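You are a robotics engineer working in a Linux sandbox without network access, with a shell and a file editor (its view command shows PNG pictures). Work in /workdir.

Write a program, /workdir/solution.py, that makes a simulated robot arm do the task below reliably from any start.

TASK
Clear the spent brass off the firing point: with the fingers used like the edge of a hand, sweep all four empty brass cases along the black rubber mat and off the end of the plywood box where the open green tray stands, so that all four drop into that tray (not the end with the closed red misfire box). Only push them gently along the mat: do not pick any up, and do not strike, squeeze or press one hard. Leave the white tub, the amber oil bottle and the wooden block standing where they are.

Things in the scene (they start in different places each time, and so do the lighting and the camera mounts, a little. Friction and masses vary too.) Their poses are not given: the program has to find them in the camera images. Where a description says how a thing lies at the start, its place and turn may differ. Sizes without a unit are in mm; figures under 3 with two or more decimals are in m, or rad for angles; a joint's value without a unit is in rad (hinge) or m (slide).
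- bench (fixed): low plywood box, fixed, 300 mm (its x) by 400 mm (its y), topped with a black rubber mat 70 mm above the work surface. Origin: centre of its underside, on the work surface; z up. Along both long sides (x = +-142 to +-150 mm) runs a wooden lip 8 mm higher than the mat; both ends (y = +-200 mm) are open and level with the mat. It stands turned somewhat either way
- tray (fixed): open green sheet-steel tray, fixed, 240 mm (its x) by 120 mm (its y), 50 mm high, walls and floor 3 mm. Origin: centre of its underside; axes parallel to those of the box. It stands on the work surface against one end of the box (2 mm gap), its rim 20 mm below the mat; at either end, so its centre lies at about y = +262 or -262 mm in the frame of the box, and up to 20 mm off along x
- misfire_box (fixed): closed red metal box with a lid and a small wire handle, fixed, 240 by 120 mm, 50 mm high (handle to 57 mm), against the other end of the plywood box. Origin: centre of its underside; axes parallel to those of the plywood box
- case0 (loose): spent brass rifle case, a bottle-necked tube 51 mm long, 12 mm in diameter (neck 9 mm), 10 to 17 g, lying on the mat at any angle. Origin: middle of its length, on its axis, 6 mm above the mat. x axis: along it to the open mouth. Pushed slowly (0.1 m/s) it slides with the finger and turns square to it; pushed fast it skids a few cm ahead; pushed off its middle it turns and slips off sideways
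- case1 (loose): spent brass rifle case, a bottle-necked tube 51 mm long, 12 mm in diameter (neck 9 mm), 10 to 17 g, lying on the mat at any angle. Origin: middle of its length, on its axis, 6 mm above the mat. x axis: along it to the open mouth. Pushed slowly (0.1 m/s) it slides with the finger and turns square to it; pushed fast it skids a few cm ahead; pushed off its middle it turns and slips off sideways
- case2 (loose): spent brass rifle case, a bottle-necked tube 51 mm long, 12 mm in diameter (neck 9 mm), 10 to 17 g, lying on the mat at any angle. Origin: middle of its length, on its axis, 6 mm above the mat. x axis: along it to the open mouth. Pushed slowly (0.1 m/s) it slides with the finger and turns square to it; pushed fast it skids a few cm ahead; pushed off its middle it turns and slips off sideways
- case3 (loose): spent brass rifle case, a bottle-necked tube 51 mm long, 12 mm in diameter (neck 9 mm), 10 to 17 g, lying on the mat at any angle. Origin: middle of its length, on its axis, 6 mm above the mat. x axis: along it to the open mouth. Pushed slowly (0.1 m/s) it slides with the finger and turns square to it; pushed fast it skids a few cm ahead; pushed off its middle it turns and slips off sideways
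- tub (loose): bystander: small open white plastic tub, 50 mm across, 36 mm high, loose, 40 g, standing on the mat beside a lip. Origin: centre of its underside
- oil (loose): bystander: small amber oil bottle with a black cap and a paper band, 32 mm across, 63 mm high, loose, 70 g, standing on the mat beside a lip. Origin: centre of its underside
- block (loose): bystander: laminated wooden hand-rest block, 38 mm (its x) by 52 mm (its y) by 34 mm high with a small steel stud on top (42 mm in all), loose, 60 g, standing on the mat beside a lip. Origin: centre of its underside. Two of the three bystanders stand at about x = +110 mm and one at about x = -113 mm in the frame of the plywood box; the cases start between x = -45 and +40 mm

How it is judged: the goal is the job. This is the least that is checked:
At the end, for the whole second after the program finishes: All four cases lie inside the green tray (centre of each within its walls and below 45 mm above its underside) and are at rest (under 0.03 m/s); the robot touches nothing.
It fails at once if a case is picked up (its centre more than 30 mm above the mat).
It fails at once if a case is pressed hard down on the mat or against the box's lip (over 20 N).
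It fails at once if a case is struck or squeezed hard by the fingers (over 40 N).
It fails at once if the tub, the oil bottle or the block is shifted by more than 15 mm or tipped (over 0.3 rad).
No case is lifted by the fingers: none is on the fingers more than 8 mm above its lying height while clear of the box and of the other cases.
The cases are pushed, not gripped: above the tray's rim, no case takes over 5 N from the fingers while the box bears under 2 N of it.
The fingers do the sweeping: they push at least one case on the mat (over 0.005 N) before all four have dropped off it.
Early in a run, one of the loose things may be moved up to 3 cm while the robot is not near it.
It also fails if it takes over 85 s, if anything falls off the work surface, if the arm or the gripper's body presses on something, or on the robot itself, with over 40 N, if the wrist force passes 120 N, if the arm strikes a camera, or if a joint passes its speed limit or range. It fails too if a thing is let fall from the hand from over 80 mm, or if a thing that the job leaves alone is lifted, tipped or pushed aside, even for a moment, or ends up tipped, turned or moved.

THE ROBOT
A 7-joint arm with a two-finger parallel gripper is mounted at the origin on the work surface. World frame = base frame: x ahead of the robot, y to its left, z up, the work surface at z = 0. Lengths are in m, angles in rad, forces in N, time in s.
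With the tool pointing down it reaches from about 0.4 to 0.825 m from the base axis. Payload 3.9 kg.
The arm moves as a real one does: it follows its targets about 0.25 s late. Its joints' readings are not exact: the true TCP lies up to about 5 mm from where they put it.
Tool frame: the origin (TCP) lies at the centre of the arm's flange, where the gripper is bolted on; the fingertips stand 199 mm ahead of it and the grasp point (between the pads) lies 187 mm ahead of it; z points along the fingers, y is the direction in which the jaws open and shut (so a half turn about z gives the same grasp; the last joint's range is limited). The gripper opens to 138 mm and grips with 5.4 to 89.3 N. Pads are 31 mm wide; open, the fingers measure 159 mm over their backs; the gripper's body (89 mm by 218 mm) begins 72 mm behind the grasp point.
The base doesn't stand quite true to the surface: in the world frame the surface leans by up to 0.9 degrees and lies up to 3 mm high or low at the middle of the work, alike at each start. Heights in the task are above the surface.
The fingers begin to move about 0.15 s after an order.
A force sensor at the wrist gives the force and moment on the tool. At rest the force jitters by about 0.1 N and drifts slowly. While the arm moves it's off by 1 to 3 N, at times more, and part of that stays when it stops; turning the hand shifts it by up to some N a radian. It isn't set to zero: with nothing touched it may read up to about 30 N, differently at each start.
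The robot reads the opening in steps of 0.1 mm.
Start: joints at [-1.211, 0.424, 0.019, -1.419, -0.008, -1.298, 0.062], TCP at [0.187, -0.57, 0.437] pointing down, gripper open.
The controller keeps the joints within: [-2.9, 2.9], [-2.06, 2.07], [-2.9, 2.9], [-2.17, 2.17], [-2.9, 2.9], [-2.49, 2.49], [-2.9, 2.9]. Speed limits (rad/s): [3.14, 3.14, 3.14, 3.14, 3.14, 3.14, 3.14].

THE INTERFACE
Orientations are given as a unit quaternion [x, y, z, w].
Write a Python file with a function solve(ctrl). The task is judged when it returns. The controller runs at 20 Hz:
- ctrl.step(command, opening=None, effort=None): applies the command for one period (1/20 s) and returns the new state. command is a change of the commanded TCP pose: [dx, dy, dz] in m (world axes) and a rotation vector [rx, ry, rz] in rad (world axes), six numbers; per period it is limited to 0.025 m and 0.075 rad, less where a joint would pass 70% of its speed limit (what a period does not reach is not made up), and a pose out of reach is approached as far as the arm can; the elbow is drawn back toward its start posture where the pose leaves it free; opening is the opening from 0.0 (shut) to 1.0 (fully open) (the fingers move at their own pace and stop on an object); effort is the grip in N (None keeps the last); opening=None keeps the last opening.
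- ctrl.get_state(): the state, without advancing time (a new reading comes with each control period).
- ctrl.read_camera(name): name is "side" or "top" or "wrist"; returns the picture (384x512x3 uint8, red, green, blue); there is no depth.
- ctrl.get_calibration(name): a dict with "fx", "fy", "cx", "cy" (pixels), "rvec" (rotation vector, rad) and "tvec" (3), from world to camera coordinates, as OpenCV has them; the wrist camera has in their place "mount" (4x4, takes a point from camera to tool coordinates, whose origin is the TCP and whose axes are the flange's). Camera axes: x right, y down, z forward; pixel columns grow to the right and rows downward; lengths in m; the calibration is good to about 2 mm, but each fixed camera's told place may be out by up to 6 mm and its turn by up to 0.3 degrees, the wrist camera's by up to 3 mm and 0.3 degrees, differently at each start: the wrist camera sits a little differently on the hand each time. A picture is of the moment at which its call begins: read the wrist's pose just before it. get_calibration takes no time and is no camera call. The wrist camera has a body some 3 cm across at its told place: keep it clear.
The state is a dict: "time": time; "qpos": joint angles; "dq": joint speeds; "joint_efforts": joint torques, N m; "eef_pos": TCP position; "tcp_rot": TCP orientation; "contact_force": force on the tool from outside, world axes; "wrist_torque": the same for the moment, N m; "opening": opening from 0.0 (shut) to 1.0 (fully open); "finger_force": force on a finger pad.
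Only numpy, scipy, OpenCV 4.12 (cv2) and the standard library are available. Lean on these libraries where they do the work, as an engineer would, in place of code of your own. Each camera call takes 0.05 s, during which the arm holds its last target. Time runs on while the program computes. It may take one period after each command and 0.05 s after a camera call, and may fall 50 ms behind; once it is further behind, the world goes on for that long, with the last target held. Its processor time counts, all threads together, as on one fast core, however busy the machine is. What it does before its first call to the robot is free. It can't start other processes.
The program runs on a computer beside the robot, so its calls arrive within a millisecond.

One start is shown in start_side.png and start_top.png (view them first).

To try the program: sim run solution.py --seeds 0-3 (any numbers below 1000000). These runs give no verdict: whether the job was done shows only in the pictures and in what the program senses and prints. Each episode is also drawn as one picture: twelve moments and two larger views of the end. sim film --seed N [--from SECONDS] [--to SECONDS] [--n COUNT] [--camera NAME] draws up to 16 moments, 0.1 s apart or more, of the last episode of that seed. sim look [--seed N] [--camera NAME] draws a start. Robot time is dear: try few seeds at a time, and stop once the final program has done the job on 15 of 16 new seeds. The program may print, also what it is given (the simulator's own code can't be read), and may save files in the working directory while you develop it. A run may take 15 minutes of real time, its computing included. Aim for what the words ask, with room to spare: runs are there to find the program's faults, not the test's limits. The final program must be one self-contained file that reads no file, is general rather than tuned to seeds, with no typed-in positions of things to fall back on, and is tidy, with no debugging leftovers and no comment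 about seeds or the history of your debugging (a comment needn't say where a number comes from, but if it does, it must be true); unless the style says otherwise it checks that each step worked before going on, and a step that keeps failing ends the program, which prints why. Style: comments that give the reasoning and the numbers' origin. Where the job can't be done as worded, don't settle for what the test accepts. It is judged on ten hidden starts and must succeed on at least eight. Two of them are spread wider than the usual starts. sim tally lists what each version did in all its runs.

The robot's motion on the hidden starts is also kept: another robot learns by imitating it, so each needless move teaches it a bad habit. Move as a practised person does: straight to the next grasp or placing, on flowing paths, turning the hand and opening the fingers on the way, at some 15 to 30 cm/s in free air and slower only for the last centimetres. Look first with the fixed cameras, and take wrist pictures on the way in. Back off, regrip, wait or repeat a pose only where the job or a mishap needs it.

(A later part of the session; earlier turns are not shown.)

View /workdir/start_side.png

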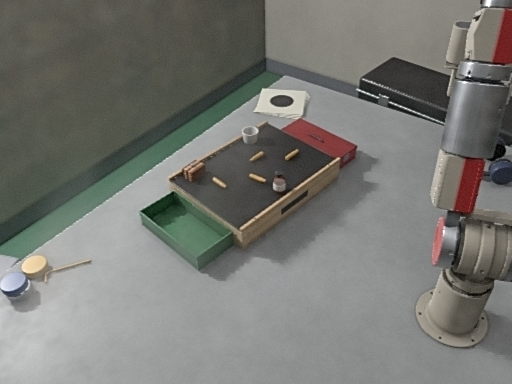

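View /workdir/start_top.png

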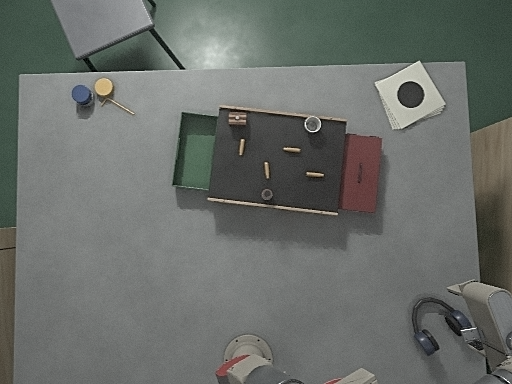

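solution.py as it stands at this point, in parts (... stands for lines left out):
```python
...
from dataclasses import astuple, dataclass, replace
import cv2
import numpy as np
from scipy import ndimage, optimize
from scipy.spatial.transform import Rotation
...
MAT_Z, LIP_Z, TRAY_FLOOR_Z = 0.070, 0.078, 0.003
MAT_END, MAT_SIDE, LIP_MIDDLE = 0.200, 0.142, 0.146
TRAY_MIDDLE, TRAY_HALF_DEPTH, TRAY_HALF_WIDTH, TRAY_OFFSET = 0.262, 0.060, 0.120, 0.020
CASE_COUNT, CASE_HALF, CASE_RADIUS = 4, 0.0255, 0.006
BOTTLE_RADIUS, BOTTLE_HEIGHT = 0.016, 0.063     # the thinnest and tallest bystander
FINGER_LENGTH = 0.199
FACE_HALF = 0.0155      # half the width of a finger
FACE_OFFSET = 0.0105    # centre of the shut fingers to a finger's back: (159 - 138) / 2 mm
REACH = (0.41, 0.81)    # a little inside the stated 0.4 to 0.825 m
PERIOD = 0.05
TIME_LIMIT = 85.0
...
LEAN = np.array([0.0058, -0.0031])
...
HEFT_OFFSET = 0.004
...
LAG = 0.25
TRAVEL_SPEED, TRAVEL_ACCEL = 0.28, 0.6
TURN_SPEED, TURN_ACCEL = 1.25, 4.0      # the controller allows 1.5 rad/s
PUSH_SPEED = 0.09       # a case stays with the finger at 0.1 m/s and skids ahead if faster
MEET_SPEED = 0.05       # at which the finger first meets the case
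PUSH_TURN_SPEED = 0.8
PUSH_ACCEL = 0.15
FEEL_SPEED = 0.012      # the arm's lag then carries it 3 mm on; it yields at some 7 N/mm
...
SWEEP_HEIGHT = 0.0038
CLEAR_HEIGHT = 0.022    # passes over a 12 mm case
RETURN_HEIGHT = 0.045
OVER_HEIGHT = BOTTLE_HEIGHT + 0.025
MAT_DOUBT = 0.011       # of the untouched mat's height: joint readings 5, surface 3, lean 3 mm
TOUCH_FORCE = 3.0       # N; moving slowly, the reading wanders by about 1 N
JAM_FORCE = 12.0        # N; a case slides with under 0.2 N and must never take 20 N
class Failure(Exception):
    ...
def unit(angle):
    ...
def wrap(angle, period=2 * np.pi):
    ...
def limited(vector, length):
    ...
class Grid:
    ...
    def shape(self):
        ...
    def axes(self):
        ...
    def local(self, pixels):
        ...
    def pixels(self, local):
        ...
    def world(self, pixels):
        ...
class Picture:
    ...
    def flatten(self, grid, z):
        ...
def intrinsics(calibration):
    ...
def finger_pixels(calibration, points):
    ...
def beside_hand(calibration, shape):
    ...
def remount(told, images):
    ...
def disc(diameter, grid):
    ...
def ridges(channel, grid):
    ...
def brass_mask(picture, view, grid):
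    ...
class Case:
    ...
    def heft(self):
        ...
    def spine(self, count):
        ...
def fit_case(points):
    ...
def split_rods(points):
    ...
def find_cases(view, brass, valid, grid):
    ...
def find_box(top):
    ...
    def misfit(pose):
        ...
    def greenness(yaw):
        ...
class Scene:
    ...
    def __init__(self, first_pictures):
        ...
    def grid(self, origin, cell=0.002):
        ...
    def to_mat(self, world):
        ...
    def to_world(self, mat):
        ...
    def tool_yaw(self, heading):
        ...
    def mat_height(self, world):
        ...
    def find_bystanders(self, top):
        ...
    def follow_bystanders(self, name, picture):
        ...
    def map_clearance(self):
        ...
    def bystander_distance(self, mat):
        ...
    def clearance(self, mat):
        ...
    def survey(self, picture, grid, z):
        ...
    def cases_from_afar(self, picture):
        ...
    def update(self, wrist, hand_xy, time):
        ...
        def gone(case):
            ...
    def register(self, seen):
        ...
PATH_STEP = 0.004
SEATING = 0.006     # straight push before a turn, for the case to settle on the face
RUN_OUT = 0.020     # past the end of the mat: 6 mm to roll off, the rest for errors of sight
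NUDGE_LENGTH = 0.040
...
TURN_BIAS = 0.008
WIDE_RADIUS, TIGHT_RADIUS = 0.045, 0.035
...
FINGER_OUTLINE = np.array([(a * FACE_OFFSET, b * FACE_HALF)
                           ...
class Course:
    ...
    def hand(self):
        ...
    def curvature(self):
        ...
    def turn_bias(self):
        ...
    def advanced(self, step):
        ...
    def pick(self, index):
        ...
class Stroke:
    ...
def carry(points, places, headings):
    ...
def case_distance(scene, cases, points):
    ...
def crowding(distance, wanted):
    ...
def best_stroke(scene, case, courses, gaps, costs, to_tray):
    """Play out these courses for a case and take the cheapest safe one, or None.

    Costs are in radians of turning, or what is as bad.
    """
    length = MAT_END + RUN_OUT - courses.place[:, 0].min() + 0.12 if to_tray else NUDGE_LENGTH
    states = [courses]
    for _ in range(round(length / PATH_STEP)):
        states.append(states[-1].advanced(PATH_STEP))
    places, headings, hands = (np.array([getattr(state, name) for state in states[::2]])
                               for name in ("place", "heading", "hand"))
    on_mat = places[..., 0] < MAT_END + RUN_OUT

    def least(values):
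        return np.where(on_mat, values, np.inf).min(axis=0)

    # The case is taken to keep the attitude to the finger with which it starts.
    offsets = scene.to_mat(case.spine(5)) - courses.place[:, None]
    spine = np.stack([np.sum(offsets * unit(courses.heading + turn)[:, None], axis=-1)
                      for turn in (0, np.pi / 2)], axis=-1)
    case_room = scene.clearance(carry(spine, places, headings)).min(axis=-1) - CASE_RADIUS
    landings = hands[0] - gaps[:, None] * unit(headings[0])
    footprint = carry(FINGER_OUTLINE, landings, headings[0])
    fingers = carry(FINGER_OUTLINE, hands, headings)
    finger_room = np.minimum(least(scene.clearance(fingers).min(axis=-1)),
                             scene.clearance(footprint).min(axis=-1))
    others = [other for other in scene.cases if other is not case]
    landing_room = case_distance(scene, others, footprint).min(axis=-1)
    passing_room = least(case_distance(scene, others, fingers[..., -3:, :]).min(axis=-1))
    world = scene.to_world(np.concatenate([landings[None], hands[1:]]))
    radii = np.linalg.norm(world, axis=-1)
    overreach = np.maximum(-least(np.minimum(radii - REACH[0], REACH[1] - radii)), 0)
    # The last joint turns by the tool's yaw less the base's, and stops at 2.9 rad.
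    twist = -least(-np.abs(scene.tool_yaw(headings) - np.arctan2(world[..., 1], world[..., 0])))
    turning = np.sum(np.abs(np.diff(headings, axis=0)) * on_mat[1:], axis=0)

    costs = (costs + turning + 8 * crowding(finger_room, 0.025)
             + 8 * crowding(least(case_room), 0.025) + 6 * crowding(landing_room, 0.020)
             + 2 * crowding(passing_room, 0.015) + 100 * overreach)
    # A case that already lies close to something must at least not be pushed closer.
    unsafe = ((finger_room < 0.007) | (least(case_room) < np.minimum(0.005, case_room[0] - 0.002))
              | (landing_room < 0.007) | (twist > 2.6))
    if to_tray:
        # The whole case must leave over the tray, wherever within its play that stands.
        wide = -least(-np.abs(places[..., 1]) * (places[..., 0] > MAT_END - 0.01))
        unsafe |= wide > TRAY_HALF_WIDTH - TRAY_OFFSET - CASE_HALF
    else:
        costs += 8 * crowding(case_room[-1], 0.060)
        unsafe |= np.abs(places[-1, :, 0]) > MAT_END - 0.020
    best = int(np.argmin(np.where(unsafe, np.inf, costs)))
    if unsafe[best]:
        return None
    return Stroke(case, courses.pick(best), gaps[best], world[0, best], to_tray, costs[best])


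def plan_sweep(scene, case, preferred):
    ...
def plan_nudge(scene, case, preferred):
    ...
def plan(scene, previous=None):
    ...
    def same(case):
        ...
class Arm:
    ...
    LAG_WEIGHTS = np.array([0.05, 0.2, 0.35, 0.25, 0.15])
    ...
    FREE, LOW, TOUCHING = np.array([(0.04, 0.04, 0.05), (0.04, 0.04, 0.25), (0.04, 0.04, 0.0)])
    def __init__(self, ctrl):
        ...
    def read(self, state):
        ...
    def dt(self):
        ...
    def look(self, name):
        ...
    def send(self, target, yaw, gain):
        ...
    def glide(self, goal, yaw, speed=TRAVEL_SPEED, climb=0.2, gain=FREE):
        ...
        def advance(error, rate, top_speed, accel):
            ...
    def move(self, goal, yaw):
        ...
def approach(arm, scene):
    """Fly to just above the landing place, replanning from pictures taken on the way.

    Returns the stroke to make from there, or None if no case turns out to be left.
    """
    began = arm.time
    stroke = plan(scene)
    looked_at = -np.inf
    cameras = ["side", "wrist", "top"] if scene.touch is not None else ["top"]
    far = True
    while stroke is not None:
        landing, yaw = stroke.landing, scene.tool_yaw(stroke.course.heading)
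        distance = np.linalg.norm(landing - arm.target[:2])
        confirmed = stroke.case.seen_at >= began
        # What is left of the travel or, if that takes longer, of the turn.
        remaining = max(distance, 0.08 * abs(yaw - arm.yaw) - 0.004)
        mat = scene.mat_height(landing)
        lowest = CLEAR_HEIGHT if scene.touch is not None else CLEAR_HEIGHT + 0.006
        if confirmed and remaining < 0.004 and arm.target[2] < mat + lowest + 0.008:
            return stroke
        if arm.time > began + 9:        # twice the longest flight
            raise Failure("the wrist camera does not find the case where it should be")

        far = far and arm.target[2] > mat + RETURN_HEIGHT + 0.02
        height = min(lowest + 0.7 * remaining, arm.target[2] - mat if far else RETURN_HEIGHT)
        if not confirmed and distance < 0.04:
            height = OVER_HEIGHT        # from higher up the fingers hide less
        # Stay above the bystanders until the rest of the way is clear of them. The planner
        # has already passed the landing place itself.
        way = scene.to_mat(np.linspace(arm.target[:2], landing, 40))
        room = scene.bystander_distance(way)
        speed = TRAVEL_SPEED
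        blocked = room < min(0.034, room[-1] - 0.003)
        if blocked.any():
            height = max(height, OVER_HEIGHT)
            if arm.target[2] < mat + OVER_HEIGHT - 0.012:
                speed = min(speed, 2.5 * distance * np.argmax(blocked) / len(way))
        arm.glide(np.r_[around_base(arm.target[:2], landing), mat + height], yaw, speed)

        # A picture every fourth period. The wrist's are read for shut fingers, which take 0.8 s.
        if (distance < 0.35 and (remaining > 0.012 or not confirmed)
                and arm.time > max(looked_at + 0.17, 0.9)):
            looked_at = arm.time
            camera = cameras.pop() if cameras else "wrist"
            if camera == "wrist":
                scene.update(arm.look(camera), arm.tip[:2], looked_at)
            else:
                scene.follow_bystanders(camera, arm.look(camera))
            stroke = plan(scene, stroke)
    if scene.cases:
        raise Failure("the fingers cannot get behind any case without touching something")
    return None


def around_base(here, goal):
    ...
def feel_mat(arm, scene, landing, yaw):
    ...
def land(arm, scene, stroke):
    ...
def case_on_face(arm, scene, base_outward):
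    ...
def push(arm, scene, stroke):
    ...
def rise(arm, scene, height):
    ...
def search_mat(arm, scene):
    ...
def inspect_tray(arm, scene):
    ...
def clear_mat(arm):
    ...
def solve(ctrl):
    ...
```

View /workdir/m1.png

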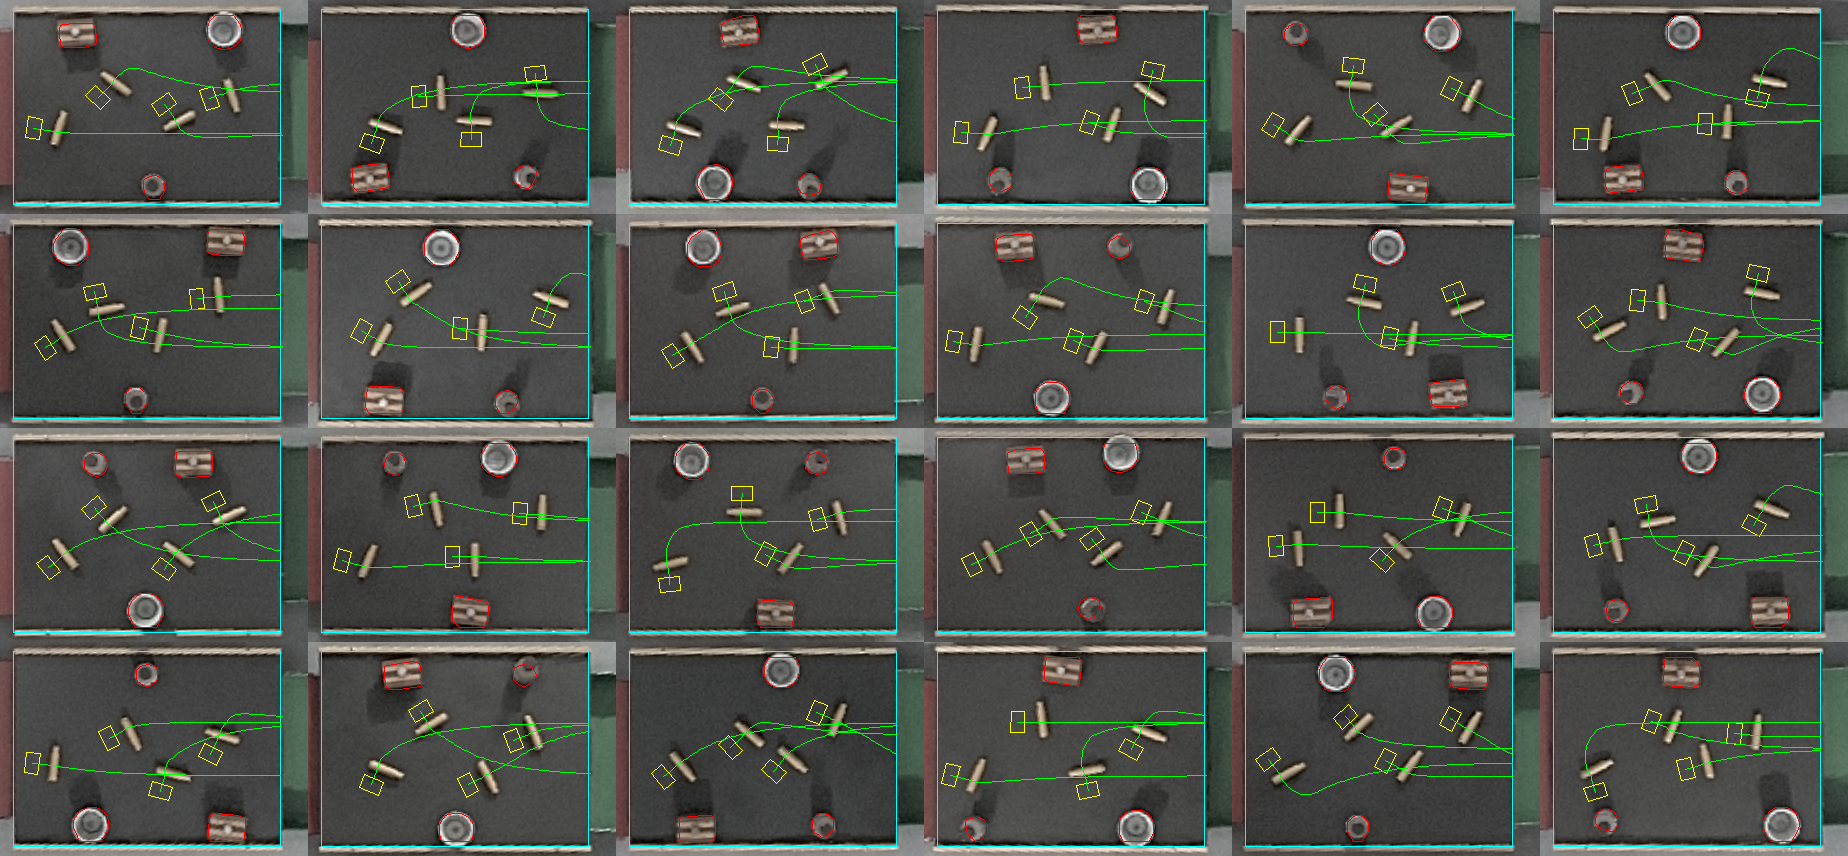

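```bash
cd /workdir; cat > vw.py <<'E'
import solution as S, numpy as np, cv2, pickle, glob,sys
d=pickle.load(open(sorted(glob.glob('d/p_*'))[0],'rb')); c=d['wrist'][0]
L=pickle.load(open(sys.argv[1],'rb')); W=[p for p in L['pics'] if p[1]=='wrist' and float(sys.argv[2])<=p[0]<=float(sys.argv[3]) and p[6]!='push']
o,y,_=L['scene']; g=S.Grid(o,y,(-.226,-.138),(.226,.138),.001); m=S.beside_hand(L['cal']['wrist'] if 'cal' in L else c,(384,512)); T=[]
for w in W[:24]:
    p=S.Picture(w[2],w[3],m,60); v,va=p.flatten(g,.0795); b=S.brass_mask(p,v,g); cs=S.find_cases(v,b,va,g)
    v=v.copy(); v[~va]//=3; v[b&va,2]=255
    for k in cs: cv2.arrowedLine(v,*[np.round(g.pixels((q-o)@g.axes)).astype(int) for q in k.spine(2)],(255,0,0),1)
    cv2.putText(v,'%.1f'%w[0],(2,14),0,.5,(0,255,255)); T.append(v)
while len(T)%4: T.append(T[0]*0)
cv2.imwrite('m.png',np.vstack([np.hstack(T[i:i+4]) for i in range(0,len(T),4)])[...,::-1])
E
python3 vw.py d/r_271803343.pkl 1.5 21
```

View /workdir/m.png

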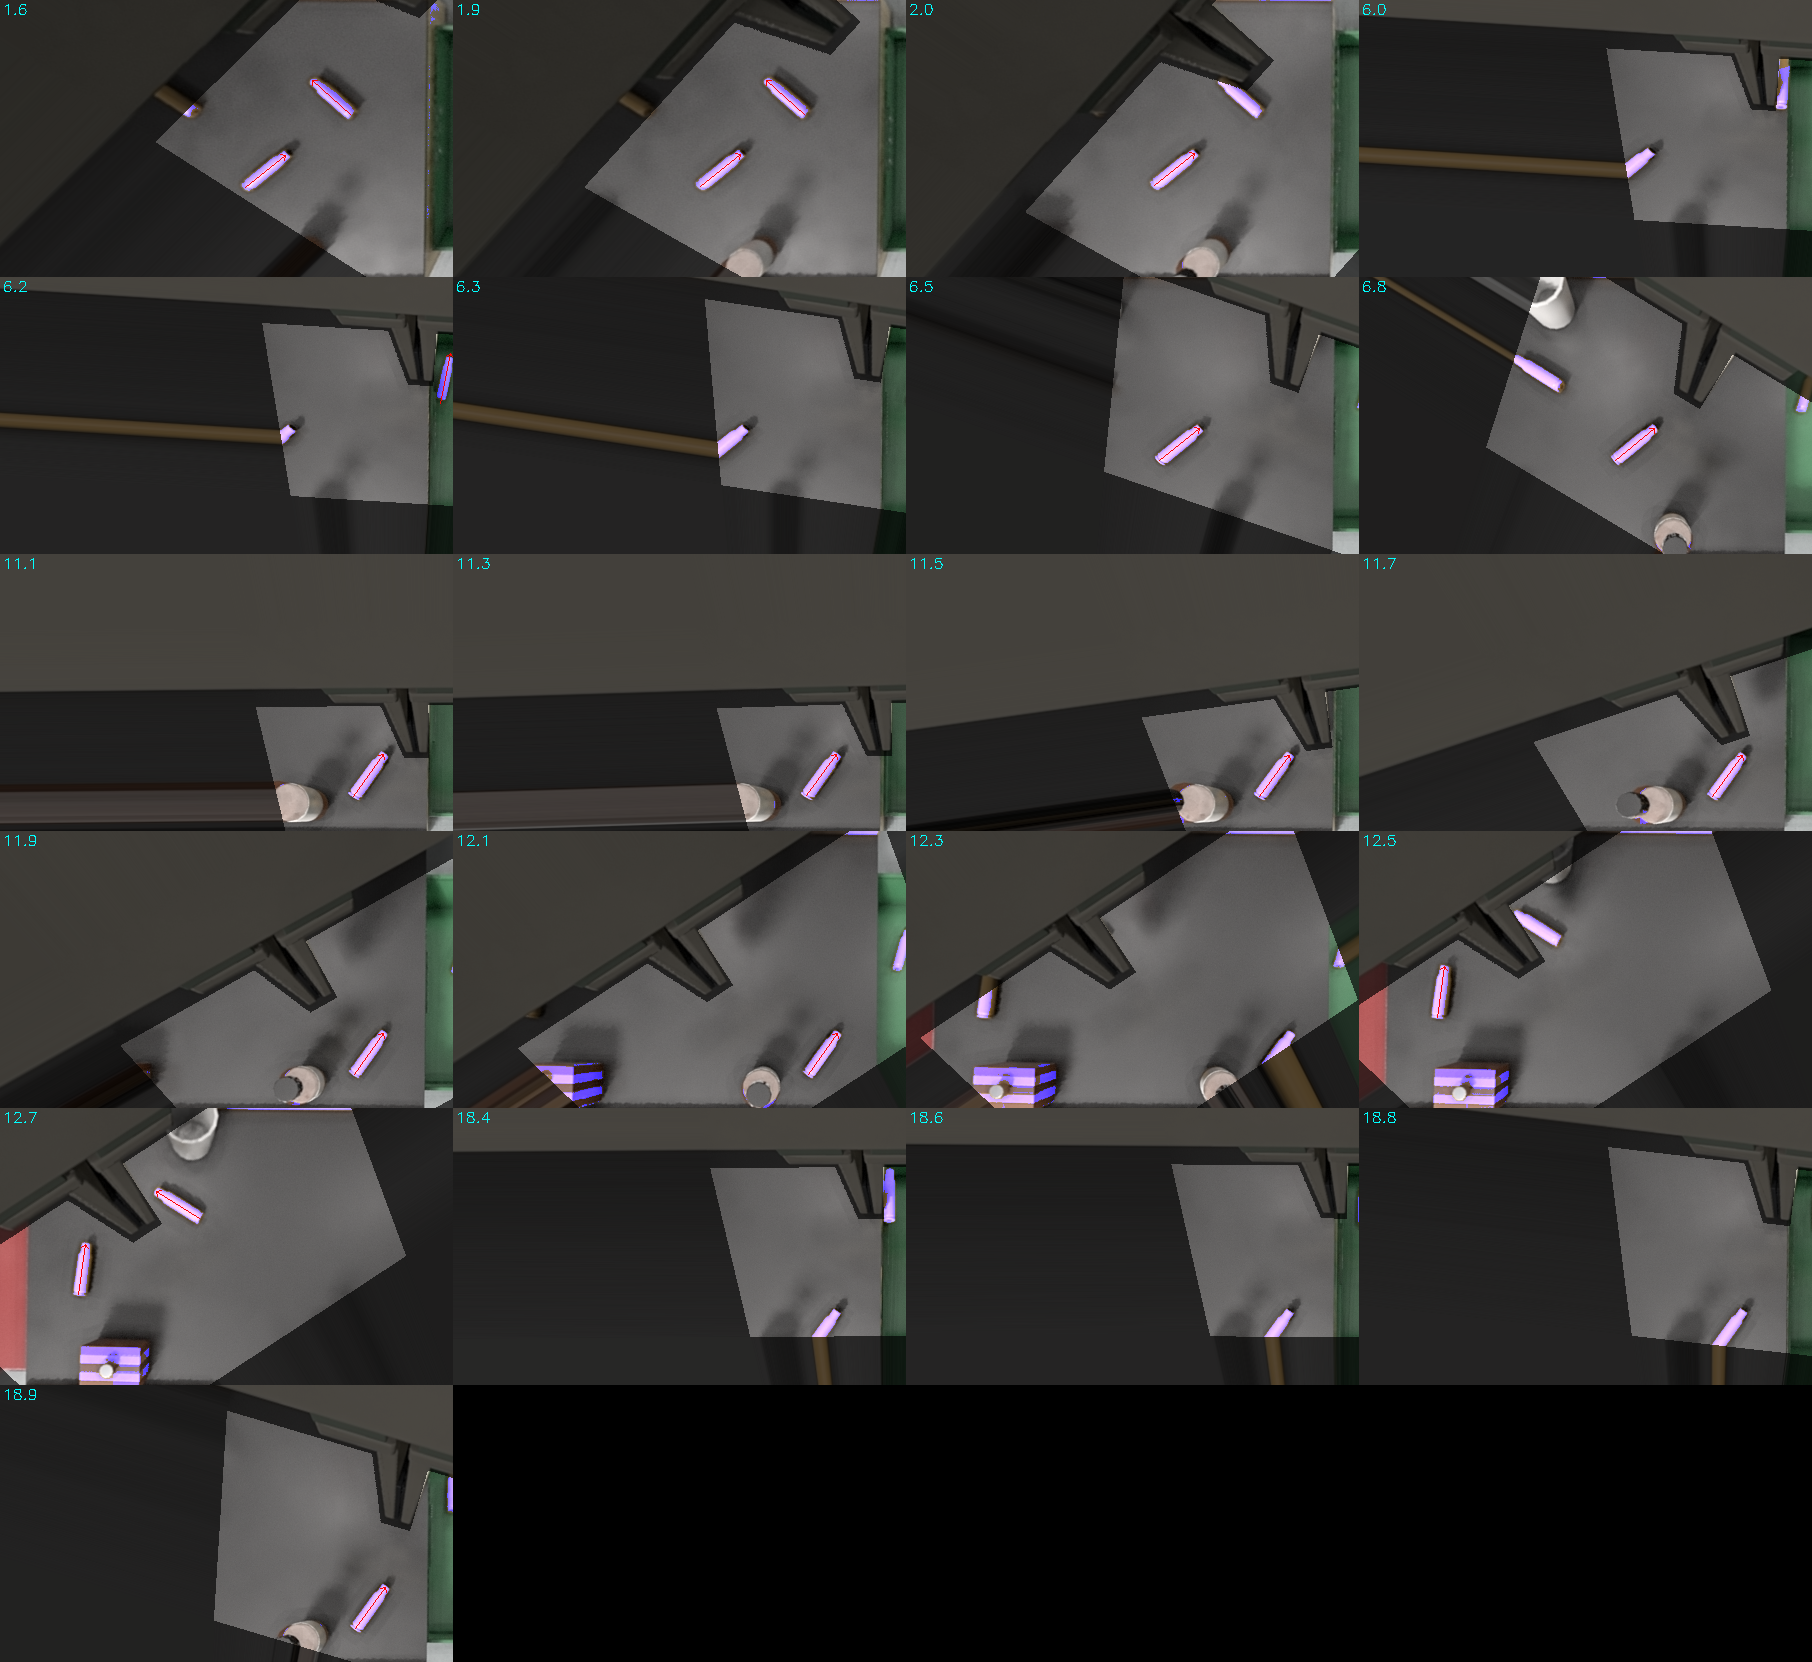

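```bash
cd /workdir; python3 - <<'E'
s=open('solution.py').read()
s=s.replace('''    cameras = ["side", "wrist", "top"] if scene.touch is not None else ["top"]
''','''    # The fixed cameras go first, while the last case is still dropping out of the wrist's view.
    cameras = ["side", "top"] if scene.touch is not None else ["top"]
''').replace('''        unsafe |= wide > TRAY_HALF_WIDTH - TRAY_OFFSET - CASE_HALF
''','''        spare = TRAY_HALF_WIDTH - TRAY_OFFSET - CASE_HALF - wide
        costs += 3 * crowding(spare, 0.030)
        unsafe |= spare < -0.010
''').replace("# The whole case must leave over the tray,","# The case should leave wholly over the tray,")
open('solution.py','w').write(s)
E
sim run dev.py --seeds 1,5,8
```

```text
seed 1: ran (27.82 s, 0.07 s of it while the program computed)
  peaks (forces smoothed over 0.04 s; joint_speed as a share of its limit): {'wrist_N': 9.8, 'joint_speed': 0.46}
  printed:
    found 4 cases and 3 bystanders
      3.1 plan case [129. -23.] head 49 cost 0.6 age 0.4 shift [ 3.9 -2. ] n 4 moved 5 box [0.6  0.13] -1.39
      5.0 land [582.8  26.4  73.2] off [-2.8  2.7] mount 3.7
        offs base -13 -14 -10 -1 3 4
    6.8 s: swept a case off the end
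      8.8 plan case [52. 26.] head -50 cost 0.8 age 0.7 shift [ 4.9 -3.4] n 3 moved 7 box [0.61 0.13] -1.39
      9.3 land [582.8  26.4  73.2] off [-0.6  0.4] mount 3.7
        offs base 10 14 10 3 0 -4 -8 -14 -16 -19
    12.1 s: swept a case off the end
      13.8 plan case [-41. -38.] head 66 cost 1.1 age 0.4 shift [ 3.7 -3.6] n 2 moved 4 box [0.6  0.13] -1.39
      14.3 land [582.8  26.4  73.2] off [ 1.1 -0.9] mount 3.7
        offs base -17 -20 -13 -3 -1 -1 -1 0 1 4 4 2 2
    18.4 s: swept a case off the end
      20.2 plan case [-123.   33.] head -2 cost 0.1 age 0.2 shift [ 3.  -3.4] n 1 moved 3 box [0.6  0.13] -1.39
      20.8 land [582.8  26.4  73.2] off [ 1.3 -1.9] mount 3.7
        offs neck 4 3 1 2 1 -1 -2 -2 -2 -3 -5
    25.2 s: swept a case off the end
    26.1 s: the mat is clear; 3.7 cases in the tray
    /workdir/d/r_791688723.pkl
seed 5: ran (29.14 s, 0.24 s of it while the program computed)
  peaks (forces smoothed over 0.04 s; joint_speed as a share of its limit): {'wrist_N': 9.35, 'joint_speed': 0.5}
  printed:
    found 4 cases and 3 bystanders
      3.1 plan case [112. -37.] head 75 cost 1.2 age 0.4 shift [1.6 1.6] n 4 moved 4 box [ 0.51 -0.08] 1.48
      5.0 land [579.1  18.5  73.2] off [-3.6  2.3] mount -1.0
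        offs base -5 -2 -3 -6 -9 -6 -2 3 9 14
    7.5 s: swept a case off the end
      8.8 plan case [56. 37.] head -35 cost 0.5 age 0.3 shift [1.6 1.6] n 3 moved 2 box [ 0.51 -0.08] 1.48
      9.4 land [579.1  18.5  73.2] off [-0.8 -1.9] mount -1.0
        offs base -2 -1 0 -2 -3 -4
    12.0 s: swept a case off the end
      15.2 plan case [-32. -28.] head 60 cost 1.0 age 0.5 shift [1.8 1.8] n 2 moved 3 box [ 0.51 -0.08] 1.48
      15.8 land [579.1  18.5  73.2] off [-1.3 -1. ] mount -1.0
        offs neck -11 -10 -10 -9 -7 -4 -2 3 8 11 14 20 27
    19.6 s: swept a case off the end
      21.6 plan case [-103.   18.] head -39 cost 0.7 age 0.3 shift [1.8 1.8] n 1 moved 3 box [ 0.51 -0.08] 1.48
      22.2 land [579.1  18.5  73.2] off [ 2.2 -1. ] mount -1.0
        offs neck 3 0 2 2 -3 -3 -5 -5 -6 -6 -5 -5
    26.4 s: swept a case off the end
    27.4 s: the mat is clear; 1.9 cases in the tray
    /workdir/d/r_792052782.pkl
seed 8: ran (37.51 s, 0.36 s of it while the program computed)
  peaks (forces smoothed over 0.04 s; joint_speed as a share of its limit): {'wrist_N': 10.76, 'joint_speed': 0.37}
  printed:
    found 4 cases and 3 bystanders
      3.5 plan case [119. -19.] head -18 cost 0.3 age 0.4 shift [-0.1  7.9] n 4 moved 9 box [0.51 0.05] 1.68
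      5.3 land [515.  140.7  72.5] off [-3.9  2.1] mount 2.4
        offs base 1 1 0 -3
    7.1 s: swept a case off the end
      8.6 plan case [35. 41.] head -94 cost 3.0 age 0.4 shift [0.  4.8] n 3 moved 3 box [0.51 0.05] 1.68
      9.2 land [515.  140.7  72.5] off [ 0.4 -1.5] mount 2.4
        offs neck 13 12 8 5 3 2 2 3 2 0 -1 -5 -8 -10
    12.9 s: swept a case off the end
      14.7 plan case [-35. -29.] head 9 cost 0.2 age 0.5 shift [-0.6  5.1] n 2 moved 5 box [0.51 0.05] 1.68
      15.2 land [515.  140.7  72.5] off [-3.   0.1] mount 2.4
        offs base -6 -4 -2 -1 -1 -1 -2 0
    18.7 s: swept a case off the end
      21.3 plan case [202. -55.] head -2 cost 0.2 age 1.6 shift [-0.6  4.6] n 2 moved 96 box [0.51 0.05] 1.68
      22.0 land [515.  140.7  72.5] off [4.5 1.8] mount 2.4
        offs 
    22.8 s: swept a case off the end
      25.7 plan case [202. -61.] head -2 cost 0.6 age 1.8 shift [-0.6  4.7] n 2 moved 99 box [0.51 0.05] 1.68
      26.3 land [515.  140.7  72.5] off [ 2.  -0.4] mount 2.4
        offs 
    27.1 s: swept a case off the end
      28.9 plan case [-107.   37.] head -88 cost 1.5 age 0.1 shift [-0.6  5.2] n 1 moved 6 box [0.51 0.05] 1.68
      29.5 land [515.  140.7  72.5] off [-2.4 -4.2] mount 2.4
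        offs neck 8 9 6 5 4 4 5 4 3 2 0 -1 -4 -6 -7 -2 -3 -2
    35.0 s: swept a case off the end
    35.9 s: the mat is clear; 3.8 cases in the tray
    /workdir/d/r_837084305.pkl
seed 1 drawn, picture: /workdir/pics/film_9_1.png
seed 5 drawn, picture: /workdir/pics/film_9_5.png
seed 8 drawn, picture: /workdir/pics/film_9_8.png
3 run
```

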